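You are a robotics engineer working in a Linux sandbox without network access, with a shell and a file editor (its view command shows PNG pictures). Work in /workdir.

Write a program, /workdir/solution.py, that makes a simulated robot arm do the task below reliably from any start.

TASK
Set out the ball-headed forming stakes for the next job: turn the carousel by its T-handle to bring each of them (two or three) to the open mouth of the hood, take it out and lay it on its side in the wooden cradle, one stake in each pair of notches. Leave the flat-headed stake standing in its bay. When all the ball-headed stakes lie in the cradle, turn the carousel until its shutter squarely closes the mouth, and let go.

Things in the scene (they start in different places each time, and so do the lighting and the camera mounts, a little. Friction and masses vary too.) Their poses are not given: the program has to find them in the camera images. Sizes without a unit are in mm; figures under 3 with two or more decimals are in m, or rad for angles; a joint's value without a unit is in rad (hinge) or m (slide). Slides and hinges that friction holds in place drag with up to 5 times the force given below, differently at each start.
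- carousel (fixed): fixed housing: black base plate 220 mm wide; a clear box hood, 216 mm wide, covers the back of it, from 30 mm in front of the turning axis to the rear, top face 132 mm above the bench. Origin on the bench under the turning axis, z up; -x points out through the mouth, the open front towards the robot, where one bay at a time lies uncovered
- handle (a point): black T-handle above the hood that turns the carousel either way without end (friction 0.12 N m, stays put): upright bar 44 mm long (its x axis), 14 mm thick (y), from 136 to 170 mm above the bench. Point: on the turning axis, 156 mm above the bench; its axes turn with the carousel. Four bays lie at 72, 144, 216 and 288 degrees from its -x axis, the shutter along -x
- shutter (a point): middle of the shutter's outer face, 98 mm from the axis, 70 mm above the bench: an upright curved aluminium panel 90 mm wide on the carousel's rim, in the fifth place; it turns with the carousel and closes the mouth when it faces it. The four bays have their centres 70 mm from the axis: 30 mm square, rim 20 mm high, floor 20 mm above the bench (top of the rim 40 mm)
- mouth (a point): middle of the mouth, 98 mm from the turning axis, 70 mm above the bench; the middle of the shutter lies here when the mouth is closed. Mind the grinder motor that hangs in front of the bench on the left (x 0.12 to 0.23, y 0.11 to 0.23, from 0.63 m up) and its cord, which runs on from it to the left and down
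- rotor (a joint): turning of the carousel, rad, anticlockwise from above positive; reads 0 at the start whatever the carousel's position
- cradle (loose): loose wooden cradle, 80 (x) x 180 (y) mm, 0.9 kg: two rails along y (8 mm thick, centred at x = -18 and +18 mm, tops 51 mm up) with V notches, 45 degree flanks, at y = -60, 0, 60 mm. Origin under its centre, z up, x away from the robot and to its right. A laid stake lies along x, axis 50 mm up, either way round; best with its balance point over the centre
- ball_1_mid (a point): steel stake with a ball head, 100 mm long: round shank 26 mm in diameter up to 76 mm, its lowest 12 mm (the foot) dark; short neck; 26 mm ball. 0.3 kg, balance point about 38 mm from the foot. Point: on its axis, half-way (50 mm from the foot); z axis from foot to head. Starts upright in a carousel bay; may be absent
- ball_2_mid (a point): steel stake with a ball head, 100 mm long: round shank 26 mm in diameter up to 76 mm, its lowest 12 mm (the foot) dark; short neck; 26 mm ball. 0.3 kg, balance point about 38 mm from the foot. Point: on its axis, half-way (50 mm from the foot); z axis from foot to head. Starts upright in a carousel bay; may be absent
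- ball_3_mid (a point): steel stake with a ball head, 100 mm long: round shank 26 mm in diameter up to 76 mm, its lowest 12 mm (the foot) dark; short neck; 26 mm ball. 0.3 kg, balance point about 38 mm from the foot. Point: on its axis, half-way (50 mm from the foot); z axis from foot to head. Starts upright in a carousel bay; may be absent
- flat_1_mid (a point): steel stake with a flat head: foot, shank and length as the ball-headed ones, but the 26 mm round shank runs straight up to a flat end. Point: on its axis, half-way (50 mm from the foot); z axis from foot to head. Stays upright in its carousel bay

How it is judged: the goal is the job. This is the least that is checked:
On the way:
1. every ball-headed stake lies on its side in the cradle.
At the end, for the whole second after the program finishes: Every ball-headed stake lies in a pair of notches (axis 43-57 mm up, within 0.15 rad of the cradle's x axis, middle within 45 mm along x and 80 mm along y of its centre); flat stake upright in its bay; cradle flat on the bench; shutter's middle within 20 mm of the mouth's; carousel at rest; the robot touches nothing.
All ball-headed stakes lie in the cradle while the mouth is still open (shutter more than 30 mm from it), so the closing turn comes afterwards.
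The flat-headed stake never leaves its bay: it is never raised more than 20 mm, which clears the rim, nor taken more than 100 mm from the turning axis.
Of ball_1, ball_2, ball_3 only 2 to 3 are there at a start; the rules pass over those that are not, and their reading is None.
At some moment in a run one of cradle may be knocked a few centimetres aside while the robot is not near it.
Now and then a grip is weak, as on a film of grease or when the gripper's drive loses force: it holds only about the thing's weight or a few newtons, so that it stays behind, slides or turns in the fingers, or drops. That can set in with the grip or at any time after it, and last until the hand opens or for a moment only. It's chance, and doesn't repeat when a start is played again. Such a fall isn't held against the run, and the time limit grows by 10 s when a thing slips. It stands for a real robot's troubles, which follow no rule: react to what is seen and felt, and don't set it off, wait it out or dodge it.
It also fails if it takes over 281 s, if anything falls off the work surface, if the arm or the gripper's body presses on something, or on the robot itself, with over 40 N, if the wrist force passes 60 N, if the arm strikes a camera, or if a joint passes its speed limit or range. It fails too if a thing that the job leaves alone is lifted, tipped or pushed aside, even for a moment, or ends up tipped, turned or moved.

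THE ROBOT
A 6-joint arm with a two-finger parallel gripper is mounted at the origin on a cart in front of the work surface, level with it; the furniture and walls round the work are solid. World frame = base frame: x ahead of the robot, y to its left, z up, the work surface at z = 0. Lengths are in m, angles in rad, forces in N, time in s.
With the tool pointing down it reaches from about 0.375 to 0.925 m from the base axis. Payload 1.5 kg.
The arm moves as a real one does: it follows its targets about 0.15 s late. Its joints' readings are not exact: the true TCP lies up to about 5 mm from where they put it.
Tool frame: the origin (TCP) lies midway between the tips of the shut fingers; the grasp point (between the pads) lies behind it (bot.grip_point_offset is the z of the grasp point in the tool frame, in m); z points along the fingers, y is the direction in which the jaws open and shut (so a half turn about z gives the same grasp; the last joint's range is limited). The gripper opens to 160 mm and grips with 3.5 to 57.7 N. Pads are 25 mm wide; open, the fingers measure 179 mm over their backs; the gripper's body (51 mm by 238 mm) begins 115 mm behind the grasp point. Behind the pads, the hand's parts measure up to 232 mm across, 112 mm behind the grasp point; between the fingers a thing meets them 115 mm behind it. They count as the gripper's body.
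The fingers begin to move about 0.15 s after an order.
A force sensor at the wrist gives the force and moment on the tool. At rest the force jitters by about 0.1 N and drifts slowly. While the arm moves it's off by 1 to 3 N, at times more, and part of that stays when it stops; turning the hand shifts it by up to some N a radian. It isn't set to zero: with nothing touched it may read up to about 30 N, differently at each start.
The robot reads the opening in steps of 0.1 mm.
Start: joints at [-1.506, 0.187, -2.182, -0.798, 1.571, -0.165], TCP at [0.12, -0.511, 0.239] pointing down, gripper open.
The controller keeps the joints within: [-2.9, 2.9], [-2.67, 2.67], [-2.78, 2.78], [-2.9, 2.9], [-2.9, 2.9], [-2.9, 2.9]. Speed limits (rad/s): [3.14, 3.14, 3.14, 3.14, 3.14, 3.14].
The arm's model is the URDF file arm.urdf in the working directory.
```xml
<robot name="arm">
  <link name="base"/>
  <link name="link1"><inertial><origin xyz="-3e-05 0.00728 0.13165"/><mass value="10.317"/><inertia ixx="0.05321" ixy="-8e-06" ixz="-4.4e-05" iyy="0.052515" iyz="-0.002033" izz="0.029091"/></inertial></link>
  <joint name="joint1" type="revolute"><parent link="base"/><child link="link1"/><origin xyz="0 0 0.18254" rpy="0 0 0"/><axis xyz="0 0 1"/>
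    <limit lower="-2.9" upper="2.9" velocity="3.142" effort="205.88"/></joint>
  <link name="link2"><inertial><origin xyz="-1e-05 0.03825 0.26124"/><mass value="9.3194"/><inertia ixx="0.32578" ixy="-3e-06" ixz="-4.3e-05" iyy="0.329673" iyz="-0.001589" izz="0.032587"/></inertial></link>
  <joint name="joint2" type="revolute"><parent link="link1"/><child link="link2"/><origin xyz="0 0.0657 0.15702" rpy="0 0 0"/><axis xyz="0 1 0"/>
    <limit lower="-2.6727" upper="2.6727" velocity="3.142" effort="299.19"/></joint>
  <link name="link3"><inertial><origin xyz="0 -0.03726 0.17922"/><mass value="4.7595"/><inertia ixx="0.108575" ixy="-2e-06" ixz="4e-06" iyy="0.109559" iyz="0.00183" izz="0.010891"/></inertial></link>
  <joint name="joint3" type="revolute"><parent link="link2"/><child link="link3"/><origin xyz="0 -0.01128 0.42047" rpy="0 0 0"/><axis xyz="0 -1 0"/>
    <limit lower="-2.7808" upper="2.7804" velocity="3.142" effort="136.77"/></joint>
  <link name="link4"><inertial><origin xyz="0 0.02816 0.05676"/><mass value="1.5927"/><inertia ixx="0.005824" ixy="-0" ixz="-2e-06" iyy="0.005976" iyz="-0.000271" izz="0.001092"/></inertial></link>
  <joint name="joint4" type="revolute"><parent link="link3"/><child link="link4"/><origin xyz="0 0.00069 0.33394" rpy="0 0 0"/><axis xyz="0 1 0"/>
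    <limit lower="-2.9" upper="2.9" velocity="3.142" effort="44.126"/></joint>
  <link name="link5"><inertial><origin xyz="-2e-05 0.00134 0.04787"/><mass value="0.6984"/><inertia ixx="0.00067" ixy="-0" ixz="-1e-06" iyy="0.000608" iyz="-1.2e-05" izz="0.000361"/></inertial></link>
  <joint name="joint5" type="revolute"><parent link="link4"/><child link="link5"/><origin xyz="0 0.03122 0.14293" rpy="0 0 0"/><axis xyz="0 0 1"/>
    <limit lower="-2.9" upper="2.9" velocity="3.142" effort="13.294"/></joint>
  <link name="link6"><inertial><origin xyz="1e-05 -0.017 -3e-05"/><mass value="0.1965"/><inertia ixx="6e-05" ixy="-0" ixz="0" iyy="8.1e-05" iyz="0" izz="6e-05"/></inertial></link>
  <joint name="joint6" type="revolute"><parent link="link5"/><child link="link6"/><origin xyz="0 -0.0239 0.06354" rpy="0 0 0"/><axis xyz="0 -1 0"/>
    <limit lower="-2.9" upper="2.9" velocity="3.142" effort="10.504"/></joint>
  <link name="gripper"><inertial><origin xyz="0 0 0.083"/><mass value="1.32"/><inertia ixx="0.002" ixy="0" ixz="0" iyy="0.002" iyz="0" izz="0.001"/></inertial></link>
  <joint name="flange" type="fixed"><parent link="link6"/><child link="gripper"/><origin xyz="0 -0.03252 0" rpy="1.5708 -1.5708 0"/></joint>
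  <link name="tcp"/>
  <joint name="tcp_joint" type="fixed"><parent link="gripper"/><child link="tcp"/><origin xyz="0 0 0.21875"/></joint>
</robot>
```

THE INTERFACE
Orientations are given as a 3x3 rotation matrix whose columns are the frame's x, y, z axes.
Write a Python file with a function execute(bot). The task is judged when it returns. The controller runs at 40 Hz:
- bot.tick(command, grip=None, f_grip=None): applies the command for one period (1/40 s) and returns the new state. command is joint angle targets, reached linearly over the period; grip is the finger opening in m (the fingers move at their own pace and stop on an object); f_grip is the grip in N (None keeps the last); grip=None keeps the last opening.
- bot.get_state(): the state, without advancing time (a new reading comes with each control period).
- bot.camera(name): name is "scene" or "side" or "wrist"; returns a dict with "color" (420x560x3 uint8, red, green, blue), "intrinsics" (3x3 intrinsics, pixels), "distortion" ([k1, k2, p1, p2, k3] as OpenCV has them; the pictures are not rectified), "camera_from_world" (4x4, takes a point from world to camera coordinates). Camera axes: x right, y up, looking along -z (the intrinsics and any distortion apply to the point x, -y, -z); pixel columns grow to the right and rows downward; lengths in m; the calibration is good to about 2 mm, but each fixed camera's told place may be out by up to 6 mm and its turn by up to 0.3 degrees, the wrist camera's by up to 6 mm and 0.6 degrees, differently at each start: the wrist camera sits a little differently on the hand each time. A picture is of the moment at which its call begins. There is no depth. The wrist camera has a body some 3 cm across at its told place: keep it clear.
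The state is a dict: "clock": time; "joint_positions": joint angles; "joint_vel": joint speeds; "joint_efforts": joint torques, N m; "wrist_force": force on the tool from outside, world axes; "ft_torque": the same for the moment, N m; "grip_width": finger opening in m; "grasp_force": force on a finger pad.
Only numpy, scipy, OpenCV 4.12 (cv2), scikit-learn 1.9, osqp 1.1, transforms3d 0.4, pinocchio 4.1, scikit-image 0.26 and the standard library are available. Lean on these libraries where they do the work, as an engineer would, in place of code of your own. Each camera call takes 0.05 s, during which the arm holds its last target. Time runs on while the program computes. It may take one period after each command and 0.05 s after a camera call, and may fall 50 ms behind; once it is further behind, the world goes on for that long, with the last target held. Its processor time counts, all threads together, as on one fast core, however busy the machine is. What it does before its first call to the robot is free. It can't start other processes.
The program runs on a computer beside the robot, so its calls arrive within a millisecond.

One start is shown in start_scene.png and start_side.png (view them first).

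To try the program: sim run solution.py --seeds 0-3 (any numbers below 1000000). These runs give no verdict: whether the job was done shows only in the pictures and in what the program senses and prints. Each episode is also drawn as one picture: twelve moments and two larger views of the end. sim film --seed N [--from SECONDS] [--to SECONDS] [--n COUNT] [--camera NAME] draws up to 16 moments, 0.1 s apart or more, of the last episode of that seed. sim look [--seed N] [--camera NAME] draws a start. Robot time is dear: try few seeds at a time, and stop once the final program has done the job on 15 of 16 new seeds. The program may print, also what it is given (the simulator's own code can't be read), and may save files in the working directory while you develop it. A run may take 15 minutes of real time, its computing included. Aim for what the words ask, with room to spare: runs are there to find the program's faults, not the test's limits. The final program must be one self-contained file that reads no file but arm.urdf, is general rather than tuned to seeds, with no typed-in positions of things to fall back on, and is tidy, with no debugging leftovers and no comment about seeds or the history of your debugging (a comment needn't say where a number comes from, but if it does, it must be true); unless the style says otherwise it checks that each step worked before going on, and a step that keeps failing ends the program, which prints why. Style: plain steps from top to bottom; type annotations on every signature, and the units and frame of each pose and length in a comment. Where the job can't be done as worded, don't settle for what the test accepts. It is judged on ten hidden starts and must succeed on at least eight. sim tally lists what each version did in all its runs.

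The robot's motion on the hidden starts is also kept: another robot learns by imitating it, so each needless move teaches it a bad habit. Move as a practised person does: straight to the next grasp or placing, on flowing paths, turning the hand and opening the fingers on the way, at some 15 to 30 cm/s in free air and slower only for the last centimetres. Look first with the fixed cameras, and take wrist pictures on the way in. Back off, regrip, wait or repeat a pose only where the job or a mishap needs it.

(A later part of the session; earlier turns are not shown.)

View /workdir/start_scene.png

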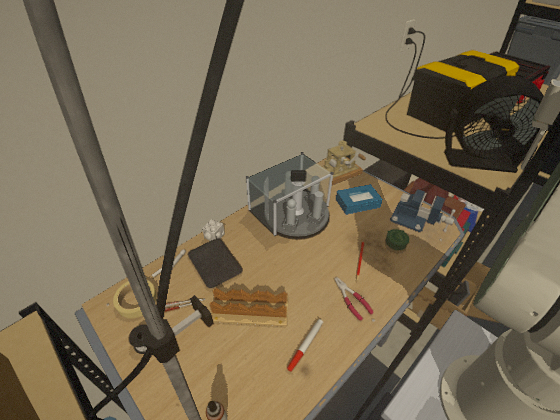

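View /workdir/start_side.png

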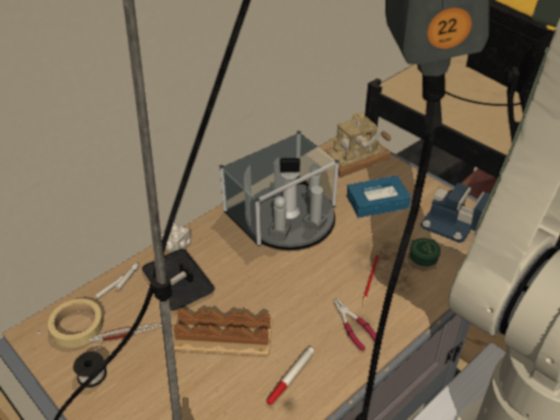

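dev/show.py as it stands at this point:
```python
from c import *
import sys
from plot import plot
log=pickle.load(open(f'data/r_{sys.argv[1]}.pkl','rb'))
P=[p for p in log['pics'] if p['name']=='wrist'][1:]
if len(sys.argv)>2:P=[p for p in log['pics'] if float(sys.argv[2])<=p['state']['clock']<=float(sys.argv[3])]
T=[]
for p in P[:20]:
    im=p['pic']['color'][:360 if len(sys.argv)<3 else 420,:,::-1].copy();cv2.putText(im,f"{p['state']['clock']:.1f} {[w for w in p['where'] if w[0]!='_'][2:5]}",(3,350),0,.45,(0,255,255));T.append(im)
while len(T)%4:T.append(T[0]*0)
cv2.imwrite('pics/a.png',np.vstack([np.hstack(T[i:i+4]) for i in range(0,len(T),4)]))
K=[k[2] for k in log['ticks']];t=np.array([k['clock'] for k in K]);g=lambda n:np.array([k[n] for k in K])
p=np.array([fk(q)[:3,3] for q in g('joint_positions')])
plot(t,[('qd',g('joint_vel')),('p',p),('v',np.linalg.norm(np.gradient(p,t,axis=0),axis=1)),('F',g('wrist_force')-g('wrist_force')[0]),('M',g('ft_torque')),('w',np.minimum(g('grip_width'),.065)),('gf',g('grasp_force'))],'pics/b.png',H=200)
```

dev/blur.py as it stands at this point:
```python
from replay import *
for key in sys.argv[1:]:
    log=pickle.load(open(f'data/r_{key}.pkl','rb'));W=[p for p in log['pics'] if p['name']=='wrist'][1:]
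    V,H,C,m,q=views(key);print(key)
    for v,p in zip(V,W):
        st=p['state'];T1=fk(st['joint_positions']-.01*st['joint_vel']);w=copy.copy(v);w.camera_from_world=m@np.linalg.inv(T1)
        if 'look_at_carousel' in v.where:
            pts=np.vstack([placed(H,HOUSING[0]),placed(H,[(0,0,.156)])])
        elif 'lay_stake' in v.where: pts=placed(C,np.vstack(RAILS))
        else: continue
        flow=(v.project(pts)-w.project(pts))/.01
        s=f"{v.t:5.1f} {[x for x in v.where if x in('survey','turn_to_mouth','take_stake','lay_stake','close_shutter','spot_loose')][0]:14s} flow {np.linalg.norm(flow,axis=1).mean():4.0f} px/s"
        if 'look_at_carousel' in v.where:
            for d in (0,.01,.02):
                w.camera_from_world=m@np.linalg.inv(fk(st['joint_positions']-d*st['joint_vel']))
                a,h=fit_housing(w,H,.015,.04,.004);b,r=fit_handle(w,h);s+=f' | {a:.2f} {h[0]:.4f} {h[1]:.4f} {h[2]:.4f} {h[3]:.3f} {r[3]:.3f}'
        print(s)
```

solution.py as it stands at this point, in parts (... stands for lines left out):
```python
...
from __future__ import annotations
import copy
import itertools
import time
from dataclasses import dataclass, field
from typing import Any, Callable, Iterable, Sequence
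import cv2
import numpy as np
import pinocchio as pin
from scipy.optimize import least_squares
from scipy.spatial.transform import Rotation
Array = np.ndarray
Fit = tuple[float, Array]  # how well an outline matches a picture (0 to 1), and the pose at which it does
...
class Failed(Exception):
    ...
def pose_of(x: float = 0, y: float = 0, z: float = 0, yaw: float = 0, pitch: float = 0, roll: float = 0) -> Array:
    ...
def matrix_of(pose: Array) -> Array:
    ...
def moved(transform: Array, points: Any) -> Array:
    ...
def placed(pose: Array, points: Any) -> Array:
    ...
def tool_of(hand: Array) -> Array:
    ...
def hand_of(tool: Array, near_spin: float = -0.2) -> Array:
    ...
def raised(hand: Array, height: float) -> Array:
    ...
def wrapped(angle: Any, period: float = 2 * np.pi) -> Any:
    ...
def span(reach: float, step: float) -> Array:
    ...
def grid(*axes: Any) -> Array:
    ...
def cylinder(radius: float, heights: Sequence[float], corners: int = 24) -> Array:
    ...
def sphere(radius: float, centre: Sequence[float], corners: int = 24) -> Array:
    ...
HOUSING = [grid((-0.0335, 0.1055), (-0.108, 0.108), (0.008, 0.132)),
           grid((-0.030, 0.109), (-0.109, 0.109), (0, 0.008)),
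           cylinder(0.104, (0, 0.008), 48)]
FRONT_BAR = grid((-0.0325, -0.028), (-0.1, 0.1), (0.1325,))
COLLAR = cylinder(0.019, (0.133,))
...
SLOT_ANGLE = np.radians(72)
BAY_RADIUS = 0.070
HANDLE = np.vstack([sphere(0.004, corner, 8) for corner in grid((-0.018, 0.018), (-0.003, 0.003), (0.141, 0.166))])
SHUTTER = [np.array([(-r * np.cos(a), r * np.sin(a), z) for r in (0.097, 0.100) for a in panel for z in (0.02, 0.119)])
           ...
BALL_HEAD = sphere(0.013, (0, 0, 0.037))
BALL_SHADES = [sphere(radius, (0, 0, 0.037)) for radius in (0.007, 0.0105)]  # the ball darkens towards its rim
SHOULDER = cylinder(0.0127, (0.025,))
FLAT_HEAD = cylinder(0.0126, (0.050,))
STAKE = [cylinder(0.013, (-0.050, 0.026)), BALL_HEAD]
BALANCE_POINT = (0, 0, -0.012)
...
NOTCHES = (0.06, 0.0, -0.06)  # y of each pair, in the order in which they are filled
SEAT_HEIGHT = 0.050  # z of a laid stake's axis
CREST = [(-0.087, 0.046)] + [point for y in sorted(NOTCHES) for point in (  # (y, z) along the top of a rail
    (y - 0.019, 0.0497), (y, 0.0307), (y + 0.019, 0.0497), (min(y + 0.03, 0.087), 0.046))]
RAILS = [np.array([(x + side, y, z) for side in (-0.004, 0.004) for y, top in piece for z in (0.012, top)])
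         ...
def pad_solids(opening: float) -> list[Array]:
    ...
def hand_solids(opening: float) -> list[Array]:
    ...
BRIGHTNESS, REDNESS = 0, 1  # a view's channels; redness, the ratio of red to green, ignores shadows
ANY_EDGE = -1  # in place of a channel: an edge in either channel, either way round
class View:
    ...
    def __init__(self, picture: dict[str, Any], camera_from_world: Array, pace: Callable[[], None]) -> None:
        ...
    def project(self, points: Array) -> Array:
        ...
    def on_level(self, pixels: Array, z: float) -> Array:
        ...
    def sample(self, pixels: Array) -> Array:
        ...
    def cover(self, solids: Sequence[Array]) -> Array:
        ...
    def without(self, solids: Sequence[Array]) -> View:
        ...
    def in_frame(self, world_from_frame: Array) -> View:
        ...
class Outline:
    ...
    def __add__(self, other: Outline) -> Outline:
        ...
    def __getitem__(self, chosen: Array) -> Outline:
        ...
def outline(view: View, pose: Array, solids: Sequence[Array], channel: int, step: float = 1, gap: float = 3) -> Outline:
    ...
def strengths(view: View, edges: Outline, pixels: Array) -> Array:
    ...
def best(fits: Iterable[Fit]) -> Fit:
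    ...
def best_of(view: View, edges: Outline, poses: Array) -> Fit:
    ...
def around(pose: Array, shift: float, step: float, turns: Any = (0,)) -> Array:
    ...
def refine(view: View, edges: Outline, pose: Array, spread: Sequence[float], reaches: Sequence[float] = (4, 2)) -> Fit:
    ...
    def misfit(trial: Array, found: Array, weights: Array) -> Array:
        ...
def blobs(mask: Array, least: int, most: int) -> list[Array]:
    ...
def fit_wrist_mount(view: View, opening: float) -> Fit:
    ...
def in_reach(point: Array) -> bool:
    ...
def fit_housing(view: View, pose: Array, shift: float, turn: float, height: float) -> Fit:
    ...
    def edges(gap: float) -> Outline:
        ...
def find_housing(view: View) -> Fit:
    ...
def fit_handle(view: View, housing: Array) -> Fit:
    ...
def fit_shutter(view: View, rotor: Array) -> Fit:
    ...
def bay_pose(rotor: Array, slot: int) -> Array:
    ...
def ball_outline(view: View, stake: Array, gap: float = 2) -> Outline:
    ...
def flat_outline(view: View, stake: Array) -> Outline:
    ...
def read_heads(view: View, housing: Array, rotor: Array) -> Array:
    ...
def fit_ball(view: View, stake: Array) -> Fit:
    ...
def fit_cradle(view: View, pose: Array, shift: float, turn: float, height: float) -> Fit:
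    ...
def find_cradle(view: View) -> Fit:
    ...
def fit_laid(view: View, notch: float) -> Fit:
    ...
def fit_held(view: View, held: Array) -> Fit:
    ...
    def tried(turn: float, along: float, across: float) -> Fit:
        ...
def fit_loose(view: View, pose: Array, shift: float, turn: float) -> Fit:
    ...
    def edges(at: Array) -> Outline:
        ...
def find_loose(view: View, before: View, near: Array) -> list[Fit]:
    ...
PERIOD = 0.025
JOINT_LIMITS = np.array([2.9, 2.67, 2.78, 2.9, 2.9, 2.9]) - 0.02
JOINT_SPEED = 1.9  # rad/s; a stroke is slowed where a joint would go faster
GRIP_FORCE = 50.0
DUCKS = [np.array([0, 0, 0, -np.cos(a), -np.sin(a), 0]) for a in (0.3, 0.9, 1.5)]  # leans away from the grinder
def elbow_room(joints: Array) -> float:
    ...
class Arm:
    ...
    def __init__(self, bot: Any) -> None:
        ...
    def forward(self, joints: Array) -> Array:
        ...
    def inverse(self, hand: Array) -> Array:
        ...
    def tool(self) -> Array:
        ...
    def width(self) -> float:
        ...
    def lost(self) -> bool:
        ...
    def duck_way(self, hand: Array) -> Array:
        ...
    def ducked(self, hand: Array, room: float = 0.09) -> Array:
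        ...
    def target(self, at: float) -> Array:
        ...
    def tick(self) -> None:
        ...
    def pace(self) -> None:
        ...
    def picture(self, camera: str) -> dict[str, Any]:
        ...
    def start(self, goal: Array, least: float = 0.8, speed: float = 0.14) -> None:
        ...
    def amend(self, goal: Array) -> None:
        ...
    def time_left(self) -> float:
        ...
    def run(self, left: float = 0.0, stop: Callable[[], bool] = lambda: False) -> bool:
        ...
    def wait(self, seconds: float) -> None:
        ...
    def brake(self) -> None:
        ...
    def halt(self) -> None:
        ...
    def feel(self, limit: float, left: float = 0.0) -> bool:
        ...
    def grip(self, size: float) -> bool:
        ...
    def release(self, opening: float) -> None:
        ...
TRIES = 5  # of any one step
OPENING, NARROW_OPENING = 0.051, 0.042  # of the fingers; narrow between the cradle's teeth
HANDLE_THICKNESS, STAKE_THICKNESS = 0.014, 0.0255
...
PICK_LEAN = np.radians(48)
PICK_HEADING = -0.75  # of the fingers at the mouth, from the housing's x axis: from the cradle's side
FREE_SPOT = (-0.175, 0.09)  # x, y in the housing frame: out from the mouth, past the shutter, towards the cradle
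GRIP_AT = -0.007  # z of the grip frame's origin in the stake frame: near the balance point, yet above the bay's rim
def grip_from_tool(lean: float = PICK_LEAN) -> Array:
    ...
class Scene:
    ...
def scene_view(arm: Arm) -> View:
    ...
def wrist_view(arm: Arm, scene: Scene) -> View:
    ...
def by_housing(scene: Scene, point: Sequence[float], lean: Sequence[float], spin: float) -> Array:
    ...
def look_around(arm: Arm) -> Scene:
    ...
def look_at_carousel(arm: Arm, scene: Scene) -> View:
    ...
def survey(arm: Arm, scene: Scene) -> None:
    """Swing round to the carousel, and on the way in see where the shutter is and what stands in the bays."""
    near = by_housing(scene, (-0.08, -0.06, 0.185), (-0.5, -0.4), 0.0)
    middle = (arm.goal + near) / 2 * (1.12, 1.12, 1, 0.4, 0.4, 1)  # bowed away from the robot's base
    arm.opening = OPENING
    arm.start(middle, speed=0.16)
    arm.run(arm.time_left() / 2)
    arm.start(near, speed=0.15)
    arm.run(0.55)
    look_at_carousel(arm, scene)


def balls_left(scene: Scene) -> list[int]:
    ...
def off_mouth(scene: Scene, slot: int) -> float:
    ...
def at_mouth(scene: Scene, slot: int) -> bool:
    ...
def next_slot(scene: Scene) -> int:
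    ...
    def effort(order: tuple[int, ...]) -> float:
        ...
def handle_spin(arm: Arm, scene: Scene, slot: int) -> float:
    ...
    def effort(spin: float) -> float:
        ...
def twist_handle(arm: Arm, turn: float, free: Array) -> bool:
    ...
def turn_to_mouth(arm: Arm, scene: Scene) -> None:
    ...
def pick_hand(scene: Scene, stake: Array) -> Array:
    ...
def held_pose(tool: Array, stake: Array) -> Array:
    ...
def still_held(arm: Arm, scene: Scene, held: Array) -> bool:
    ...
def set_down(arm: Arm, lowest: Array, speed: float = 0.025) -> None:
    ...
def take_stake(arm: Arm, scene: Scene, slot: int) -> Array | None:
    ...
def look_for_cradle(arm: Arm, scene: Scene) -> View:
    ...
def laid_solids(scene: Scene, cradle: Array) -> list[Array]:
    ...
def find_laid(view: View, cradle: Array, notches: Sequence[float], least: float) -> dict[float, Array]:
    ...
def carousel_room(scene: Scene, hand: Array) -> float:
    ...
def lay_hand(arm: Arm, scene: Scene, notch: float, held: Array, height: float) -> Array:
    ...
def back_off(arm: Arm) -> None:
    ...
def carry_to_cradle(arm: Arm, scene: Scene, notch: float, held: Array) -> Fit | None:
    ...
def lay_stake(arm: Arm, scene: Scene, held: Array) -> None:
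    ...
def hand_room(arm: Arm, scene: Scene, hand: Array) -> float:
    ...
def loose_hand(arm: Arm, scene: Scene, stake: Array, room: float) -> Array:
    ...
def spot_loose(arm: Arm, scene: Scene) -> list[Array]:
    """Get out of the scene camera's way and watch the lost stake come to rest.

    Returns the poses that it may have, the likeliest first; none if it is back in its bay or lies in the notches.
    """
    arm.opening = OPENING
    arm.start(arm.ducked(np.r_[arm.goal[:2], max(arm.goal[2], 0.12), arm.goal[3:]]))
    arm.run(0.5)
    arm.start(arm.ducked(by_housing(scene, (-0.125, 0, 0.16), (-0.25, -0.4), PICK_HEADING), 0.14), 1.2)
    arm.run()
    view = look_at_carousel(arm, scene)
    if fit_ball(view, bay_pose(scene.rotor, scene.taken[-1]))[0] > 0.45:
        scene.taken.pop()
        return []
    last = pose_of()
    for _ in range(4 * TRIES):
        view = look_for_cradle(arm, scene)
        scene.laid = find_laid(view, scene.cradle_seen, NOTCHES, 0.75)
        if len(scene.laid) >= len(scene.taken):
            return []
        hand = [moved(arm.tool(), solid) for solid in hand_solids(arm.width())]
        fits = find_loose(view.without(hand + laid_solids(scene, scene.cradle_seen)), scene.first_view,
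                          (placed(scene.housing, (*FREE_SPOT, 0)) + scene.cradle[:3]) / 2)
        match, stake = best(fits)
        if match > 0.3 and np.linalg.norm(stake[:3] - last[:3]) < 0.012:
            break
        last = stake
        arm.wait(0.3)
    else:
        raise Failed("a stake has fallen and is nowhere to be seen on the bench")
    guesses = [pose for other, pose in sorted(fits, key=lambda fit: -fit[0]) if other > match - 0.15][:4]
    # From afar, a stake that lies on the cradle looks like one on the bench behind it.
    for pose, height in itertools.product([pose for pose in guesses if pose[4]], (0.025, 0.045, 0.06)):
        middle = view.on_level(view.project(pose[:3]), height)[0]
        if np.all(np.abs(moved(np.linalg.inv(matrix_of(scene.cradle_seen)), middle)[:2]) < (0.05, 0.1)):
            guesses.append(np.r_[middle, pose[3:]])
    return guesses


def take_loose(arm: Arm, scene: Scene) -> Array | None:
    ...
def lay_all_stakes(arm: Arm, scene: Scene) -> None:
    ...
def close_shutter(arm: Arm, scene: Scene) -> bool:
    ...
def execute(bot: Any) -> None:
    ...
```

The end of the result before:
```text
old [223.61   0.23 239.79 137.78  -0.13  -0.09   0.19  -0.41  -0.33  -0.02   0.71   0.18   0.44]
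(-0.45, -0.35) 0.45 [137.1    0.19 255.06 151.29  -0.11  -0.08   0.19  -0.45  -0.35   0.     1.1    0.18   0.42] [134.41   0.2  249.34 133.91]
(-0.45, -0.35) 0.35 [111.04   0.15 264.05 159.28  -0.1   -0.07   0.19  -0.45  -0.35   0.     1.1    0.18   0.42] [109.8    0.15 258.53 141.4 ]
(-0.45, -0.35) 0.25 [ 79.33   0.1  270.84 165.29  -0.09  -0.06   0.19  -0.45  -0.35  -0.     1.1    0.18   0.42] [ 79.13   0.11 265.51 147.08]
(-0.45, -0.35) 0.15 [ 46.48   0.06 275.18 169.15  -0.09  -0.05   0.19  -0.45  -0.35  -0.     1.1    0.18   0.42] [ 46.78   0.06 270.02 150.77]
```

```bash
cd /workdir && python - <<'E'
s=open('solution.py').read()
def rep(a,b):
    global s
    assert s.count(a)==1,a
    s=s.replace(a,b)
rep('''    near = by_housing(scene, (-0.08, -0.06, 0.185), (-0.5, -0.4), 0.0)
    middle = (arm.goal + near) / 2 * (1.12, 1.12, 1, 0.4, 0.4, 1)  # bowed away from the robot's base
    arm.opening = OPENING
    arm.start(middle, speed=0.16)
''','''    near = by_housing(scene, (-0.095, -0.065, 0.185), (-0.45, -0.35), 0.0)
    middle = (arm.goal + near)[:3] / 2 * (1.12, 1.12, 1)  # bowed away from the robot's base
    arm.opening = OPENING
    arm.start(np.r_[middle, near[3:]], speed=0.16)  # the hand turns early, so that the picture is not blurred
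''')
rep('''    arm.run(0.55)
    look_at_carousel(arm, scene)
''','''    arm.run(0.32)
    look_at_carousel(arm, scene)
''')
open('solution.py','w').write(s)
E
sed -i "s/'lay_stake' in v.where/'lay_stake' in v.where/" dev/blur.py; python dev/blur.py 054682 029662 | cut -c1-90; python dev/dry.py 40 | head -14
```

```text
054682
  2.8 survey         flow  246 px/s | 0.68 0.6509 -0.0999 -0.0056 -0.158 0.858 | 0.68 0.64
  4.3 take_stake     flow   33 px/s | 0.70 0.6477 -0.1074 -0.0030 -0.166 0.890 | 0.70 0.64
  6.6 turn_to_mouth  flow   60 px/s | 0.73 0.6477 -0.1072 -0.0010 -0.163 0.874 | 0.75 0.64
 11.0 take_stake     flow   59 px/s | 0.72 0.6468 -0.1068 -0.0024 -0.164 2.367 | 0.72 0.64
 15.7 spot_loose     flow   25 px/s | 0.76 0.6471 -0.1081 -0.0010 -0.162 2.361 | 0.76 0.64
029662
  2.7 survey         flow  239 px/s | 0.82 0.6530 -0.1090 -0.0040 -0.094 0.656 | 0.80 0.65
  4.2 turn_to_mouth  flow   37 px/s | 0.83 0.6503 -0.1152 -0.0015 -0.095 0.626 | 0.82 0.65
  8.2 take_stake     flow   51 px/s | 0.88 0.6504 -0.1140 -0.0026 -0.099 0.512 | 0.86 0.65
 13.5 spot_loose     flow   24 px/s | 0.86 0.6504 -0.1151 -0.0012 -0.095 0.548 | 0.87 0.65
 21.0 lay_stake      flow   64 px/s
 23.0 lay_stake      flow   57 px/s
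 25.1 turn_to_mouth  flow   65 px/s | 0.84 0.6505 -0.1155 -0.0016 -0.094 0.516 | 0.85 0.65
 29.2 take_stake     flow   52 px/s | 0.89 0.6501 -0.1141 -0.0025 -0.096 2.434 | 0.89 0.65
 35.5 spot_loose     flow   22 px/s | 0.86 0.6504 -0.1151 -0.0012 -0.095 2.433 | 0.86 0.65
 41.9 lay_stake      flow   26 px/s
 43.7 lay_stake      flow   65 px/s
 45.8 turn_to_mouth  flow   72 px/s | 0.92 0.6505 -0.1149 -0.0012 -0.096 2.415 | 0.92 0.65
 50.1 take_stake     flow   59 px/s | 0.82 0.6505 -0.1140 -0.0027 -0.092 1.185 | 0.82 0.65
 53.8 lay_stake      flow  125 px/s
 59.7 spot_loose     flow   20 px/s | 0.87 0.6505 -0.1150 -0.0013 -0.095 1.156 | 0.87 0.65
 67.8 lay_stake      flow   29 px/s
 69.8 lay_stake      flow   85 px/s
 72.0 turn_to_mouth  flow   58 px/s | 0.90 0.6505 -0.1157 -0.0015 -0.093 1.187 | 0.90 0.65
 75.5 close_shutter  flow   34 px/s | 0.72 0.6506 -0.1145 -0.0008 -0.096 3.056 | 0.72 0.65
  elbow   body    camera  wrist   j4z     limit   -qd     -speed  -q1     -duck   f-hood  f-handl f-shut f-stake bodyz 44.561249999998566
survey 
 [[ 0.1666  0.1681  0.2416  0.2434  0.3838  0.3055 -1.2233 -0.3226  0.654   0.      0.0605  0.0801  0.0631  0.0707  0.2388]
 [ 0.1688  0.1687  0.2419  0.2439  0.3844  0.3441 -1.1886 -0.3166  0.6591 -0.      0.0608  0.081   0.065   0.0715  0.2388]
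 [ 0.1769  0.1723  0.2435  0.2468  0.3888  0.3988 -1.1372 -0.3139  0.6939 -0.      0.0629  0.0865  0.1411  0.077   0.2389]]
turn_to_mouth 
 [[ 0.0327  0.0232  0.0057  0.0535  0.3453  0.312  -1.9017 -0.3329  0.0133 -0.0106  0.01    0.0125  0.055   0.0296  0.0671]
 [ 0.0457  0.0314  0.0132  0.0558  0.3557  0.3602 -1.9007 -0.3282  0.0449 -0.      0.01    0.0125  0.0615  0.0296  0.0796]
 [ 0.0572  0.0463  0.0227  0.0653  0.3674  0.4149 -1.7735 -0.3088  0.0952 -0.      0.01    0.0126  0.0797  0.0296  0.0947]]
take_stake 
 [[ 0.049   0.0298  0.1096  0.1081  0.1011  0.14   -1.9082 -0.2387 -0.0839  0.      0.0096  0.0138  0.0342  0.01    0.1187]
 [ 0.0566  0.0307  0.11    0.1089  0.1026  0.1847 -1.9044 -0.2384 -0.0683 -0.      0.0111  0.0143  0.0397  0.01    0.1187]
 [ 0.0701  0.0307  0.11    0.1089  0.1152  0.2992 -1.9002 -0.2376 -0.0066 -0.      0.0111  0.0149  0.0397  0.01    0.1187]]
lay_stake
```

```bash
cd /workdir && python - <<'E'
s=open('solution.py').read()
def rep(a,b):
    global s
    assert s.count(a)==1,a
    s=s.replace(a,b)
rep('''    last = pose_of()
    for _ in range(4 * TRIES):''','''    last_pixel = np.zeros(2)
    for _ in range(2 * TRIES):''')
rep('''        if match > 0.3 and np.linalg.norm(stake[:3] - last[:3]) < 0.012:
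            break
        last = stake
''','''        if match > 0.3 and np.linalg.norm(view.project(stake[:3]) - last_pixel) < 6:
            break
        last_pixel = view.project(stake[:3])
''')
open('solution.py','w').write(s)
E
python dev/show.py 029662; cp pics/b.png pics/b0.png; cat solution.py dev/wrap.py > dev/rec.py; sim run dev/rec.py --seeds 32-33 --film
```

View /workdir/pics/b0.png

```text
seed 32: ran (36.68 s, 0.35 s of it while the program computed)
  peaks (forces smoothed over 0.04 s; joint_speed as a share of its limit): {'wrist_N': 9.3, 'joint_speed': 0.62}
  printed:
    done: 2 stakes lie in the cradle and the shutter is closed
    log 054682
seed 33: ran (42.47 s, 0.29 s of it while the program computed)
  peaks (forces smoothed over 0.04 s; joint_speed as a share of its limit): {'wrist_N': 10.97, 'joint_speed': 0.68}
  printed:
    done: 2 stakes lie in the cradle and the shutter is closed
    log 008351
seed 32 drawn, picture: /workdir/pics/film_31_32.png
seed 33 drawn, picture: /workdir/pics/film_31_33.png
2 run
```

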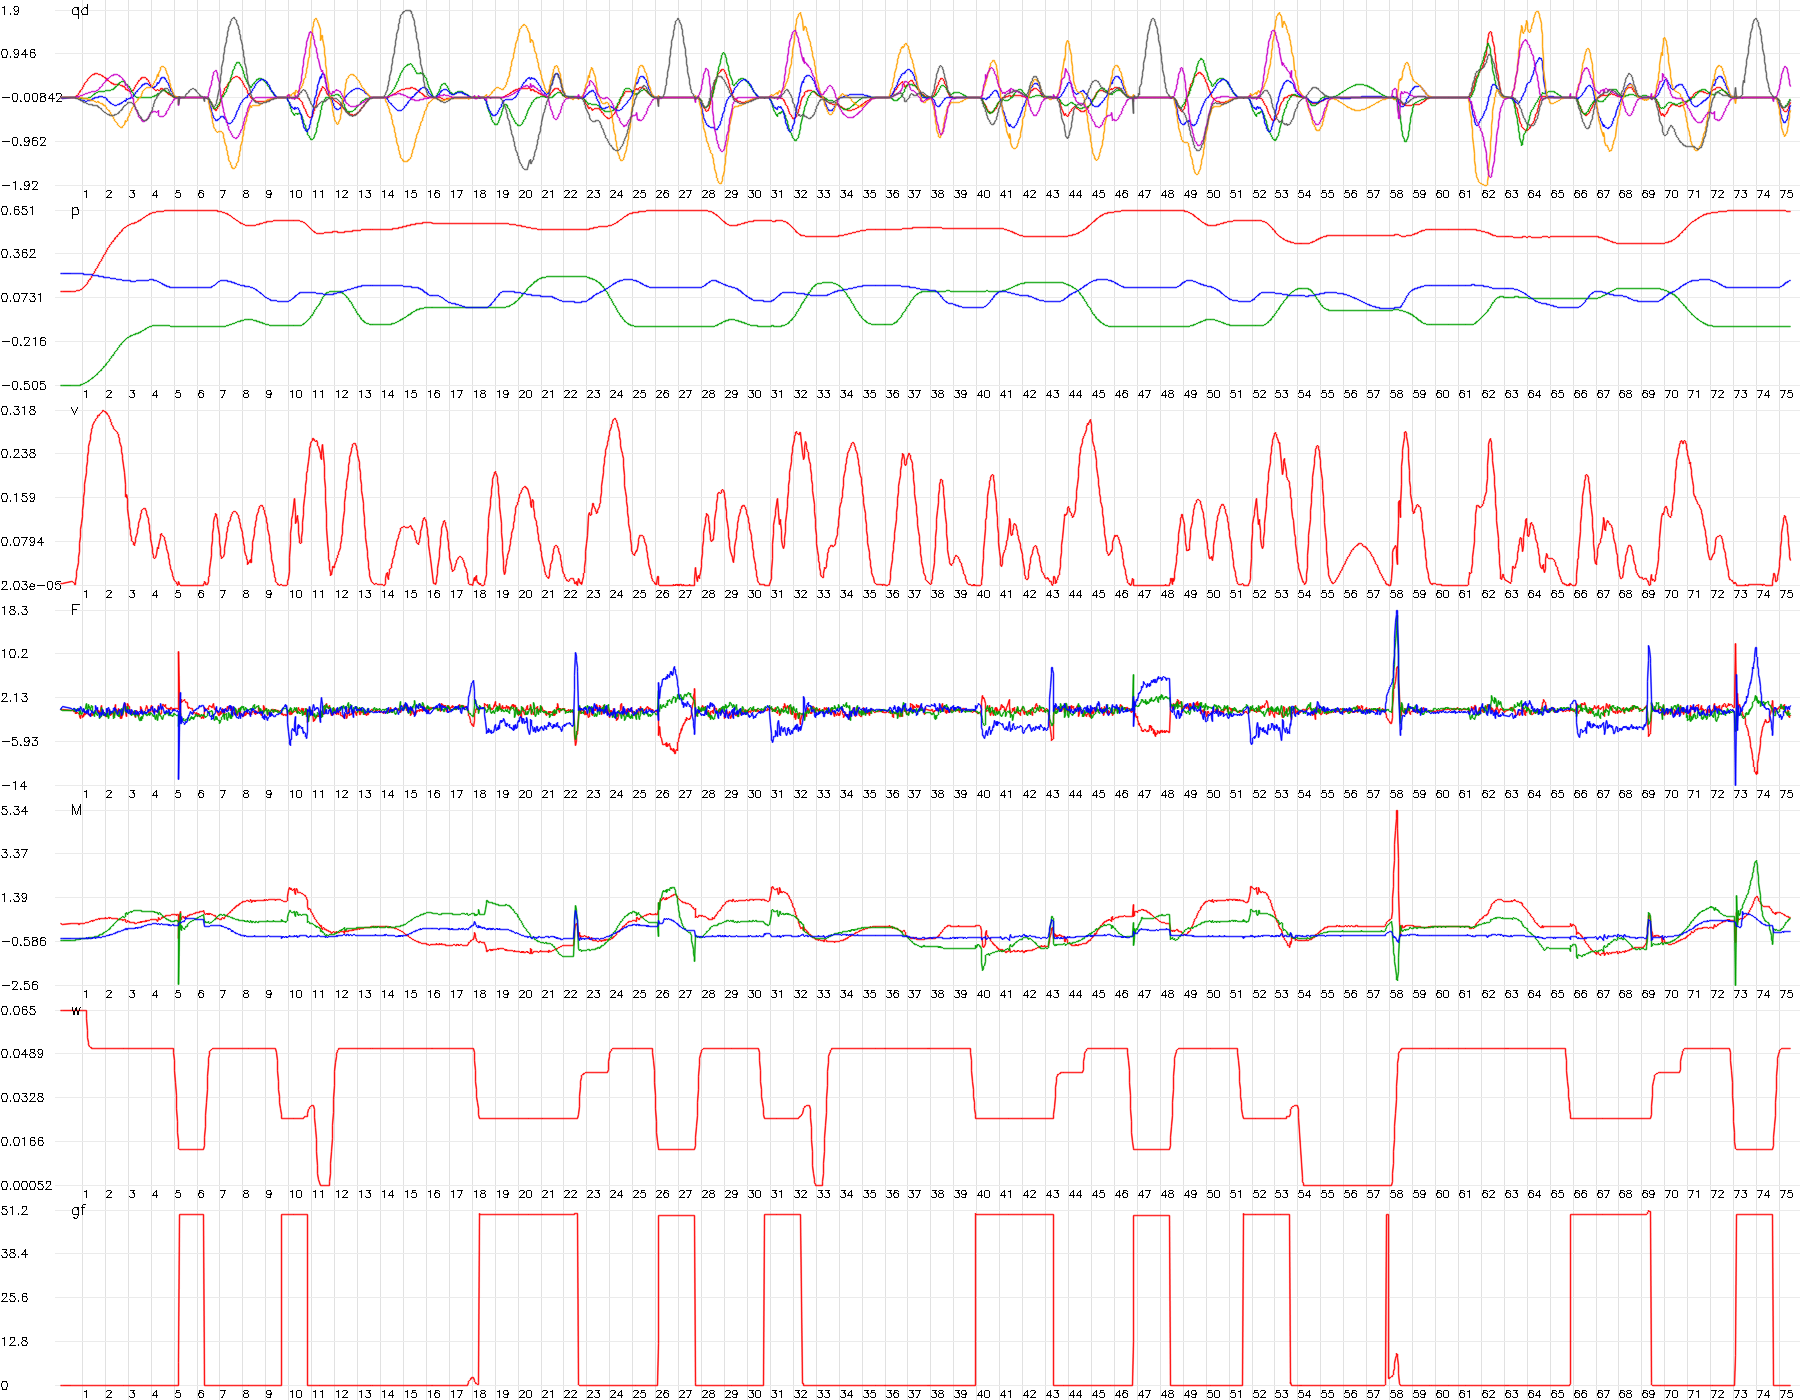

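```bash
cd /workdir && head -12 data/n_054682.txt | cut -c1-110; grep -v fit_handle data/n_008351.txt | cut -c1-100; python dev/show.py 008351
```

View /workdir/pics/b.png

View /workdir/pics/a.png

```text
0.1 find_housing 0.78 [0.6454, -0.1143, 0.0, -0.157, 0.0]
0.1 fit_cradle 0.98 [0.4756, 0.1671, 0.0, -0.8212, 0.0]
3.0 fit_handle 1.00 [0.649, -0.1046, -0.0037, 0.8645, 0.0]
3.0 read_heads [[0.24, -0.0], [-0.25, -0.14], [0.13, -0.22], [0.06, 0.1]]
3.0 read_heads [[-0.11, -0.31], [-0.13, -0.24], [-0.28, -0.29], [-0.21, -0.27]]
3.0 look_at_carousel [0.649, -0.1046, -0.0037, -0.165] off 1.030
3.0 next_slot 3 of [1, 3]
3.0 next_slot 3 of [1, 3]
5.5 fit_handle 1.00 [0.6477, -0.1072, -0.0012, 0.8764, 0.0]
5.5 read_heads [[0.36, -0.14], [-0.02, -0.0], [0.02, -0.02], [-0.07, 0.27]]
5.5 read_heads [[-0.25, -0.12], [-0.16, -0.29], [-0.21, -0.17], [-0.16, -0.34]]
5.5 look_at_carousel [0.6477, -0.1072, -0.0012, -0.1633] off 1.040
0.1 find_housing 0.63 [0.6553, -0.1197, 0.0, -0.1841, 0.0]
0.1 fit_cradle 0.97 [0.4811, 0.1584, 0.0, -0.7566, 0.0]
3.0 read_heads [[0.26, -0.27], [0.43, -0.33], [-0.01, 0.06], [-0.04, -0.19]]
3.0 read_heads [[-0.28, -0.29], [-0.15, -0.38], [-0.15, -0.27], [-0.23, -0.34]]
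3.0 look_at_carousel [0.6595, -0.1064, -0.0021, -0.1825] off 0.299
3.0 next_slot 4 of [1, 2, 4]
3.0 next_slot 4 of [1, 2, 4]
4.5 read_heads [[-0.0, -0.0], [0.26, -0.09], [0.14, 0.42], [-0.0, -0.0]]
4.5 read_heads [[-0.3, -0.4], [-0.01, -0.0], [-0.0, -0.0], [-0.23, -0.33]]
4.5 look_at_carousel [0.6586, -0.1078, -0.0021, -0.1809] off 0.267
6.5 twist_handle 0.99 True
7.0 next_slot 4 of [1, 2, 4]
7.0 next_slot 4 of [1, 2, 4]
9.3 read_heads [[0.0, -0.06], [0.44, -0.26], [0.03, 0.16], [-0.26, -0.25]]
9.3 read_heads [[-0.03, -0.14], [-0.2, -0.23], [-0.27, -0.29], [-0.12, -0.24]]
9.3 look_at_carousel [0.6587, -0.1065, -0.0017, -0.1824] off 1.266
9.3 fit_ball 0.09 [0.5898, -0.0939, 0.0683, 0.0, 0.0]
10.0 next_slot 2 of [1, 2]
10.0 next_slot 2 of [1, 2]
11.5 read_heads [[0.39, -0.09], [0.0, -0.0], [0.01, 0.08], [-0.24, -0.17]]
11.5 read_heads [[-0.07, -0.03], [-0.08, -0.29], [-0.28, -0.21], [-0.2, -0.26]]
11.5 look_at_carousel [0.6589, -0.1075, -0.0012, -0.1799] off 1.222
15.3 twist_handle 2.55 True
15.8 next_slot 2 of [1, 2]
15.8 next_slot 2 of [1, 2]
17.5 read_heads [[0.14, -0.17], [0.3, 0.04], [-0.04, 0.15], [-0.0, -0.07]]
17.5 read_heads [[-0.31, -0.27], [-0.11, -0.14], [-0.22, -0.31], [-0.01, -0.14]]
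17.5 look_at_carousel [0.6585, -0.1064, -0.0015, -0.1827] off -2.541
17.5 fit_ball 0.72 [0.5891, -0.0948, 0.0685, 0.0, 0.0]
19.4 still_held True
20.5 fit_cradle 0.48 [0.482, 0.174, 0.0, -0.666, 0.0]
20.6 fit_cradle 0.99 [0.5105, 0.1517, 0.0, -0.6683, 0.0]
21.2 fit_held 0.81 [0.0085, 0.0, -0.013, 0.0, 2.3038]
21.3 fit_cradle 0.97 [0.5144, 0.1587, -0.0007, -0.6539, 0.0]
22.9 set_down above lowest 0.0032
23.3 fit_laid 0.95 [0.006, 0.06, 0.05, 0.0, 1.5708]
23.3 next_slot 1 of [1]
23.3 next_slot 1 of [1]
25.8 read_heads [[0.12, -0.01], [-0.25, -0.25], [0.01, 0.23], [-0.17, -0.29]]
25.8 look_at_carousel [0.659, -0.108, -0.0007, -0.1798] off -2.491
28.2 twist_handle 1.23 True
28.7 next_slot 1 of [1]
28.7 next_slot 1 of [1]
29.9 read_heads [[0.38, -0.12], [-0.11, -0.15], [-0.0, 0.05], [-0.28, -0.26]]
29.9 look_at_carousel [0.6582, -0.1067, -0.0012, -0.1783] off -1.231
29.9 fit_ball 0.73 [0.589, -0.0941, 0.0688, 0.0, 0.0]
31.9 still_held True
33.0 fit_cradle 0.98 [0.5104, 0.1518, 0.0, -0.665, 0.0]
33.5 fit_held 0.81 [0.0085, 0.0, -0.013, 0.0, 2.3038]
33.6 fit_cradle 0.98 [0.5137, 0.1591, -0.0007, -0.6503, 0.0]
35.2 set_down above lowest 0.0032
35.7 fit_laid 0.99 [0.006, 0.06, 0.05, 0.0, 1.5708]
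35.7 fit_laid 0.99 [0.006, 0.0, 0.05, 0.0, 1.5708]
35.7 next_slot 0 of []
37.7 read_heads [[-0.09, -0.03], [-0.04, -0.1], [-0.09, 0.32], [-0.26, -0.2]]
37.7 look_at_carousel [0.6588, -0.1078, -0.0016, -0.181] off -1.291
40.2 twist_handle 1.29 True
41.1 read_heads [[-0.0, -0.0], [-0.21, -0.19], [0.0, 0.41], [-0.0, -0.0]]
41.1 look_at_carousel [0.6583, -0.1078, -0.0016, -0.1716] off -0.017
```

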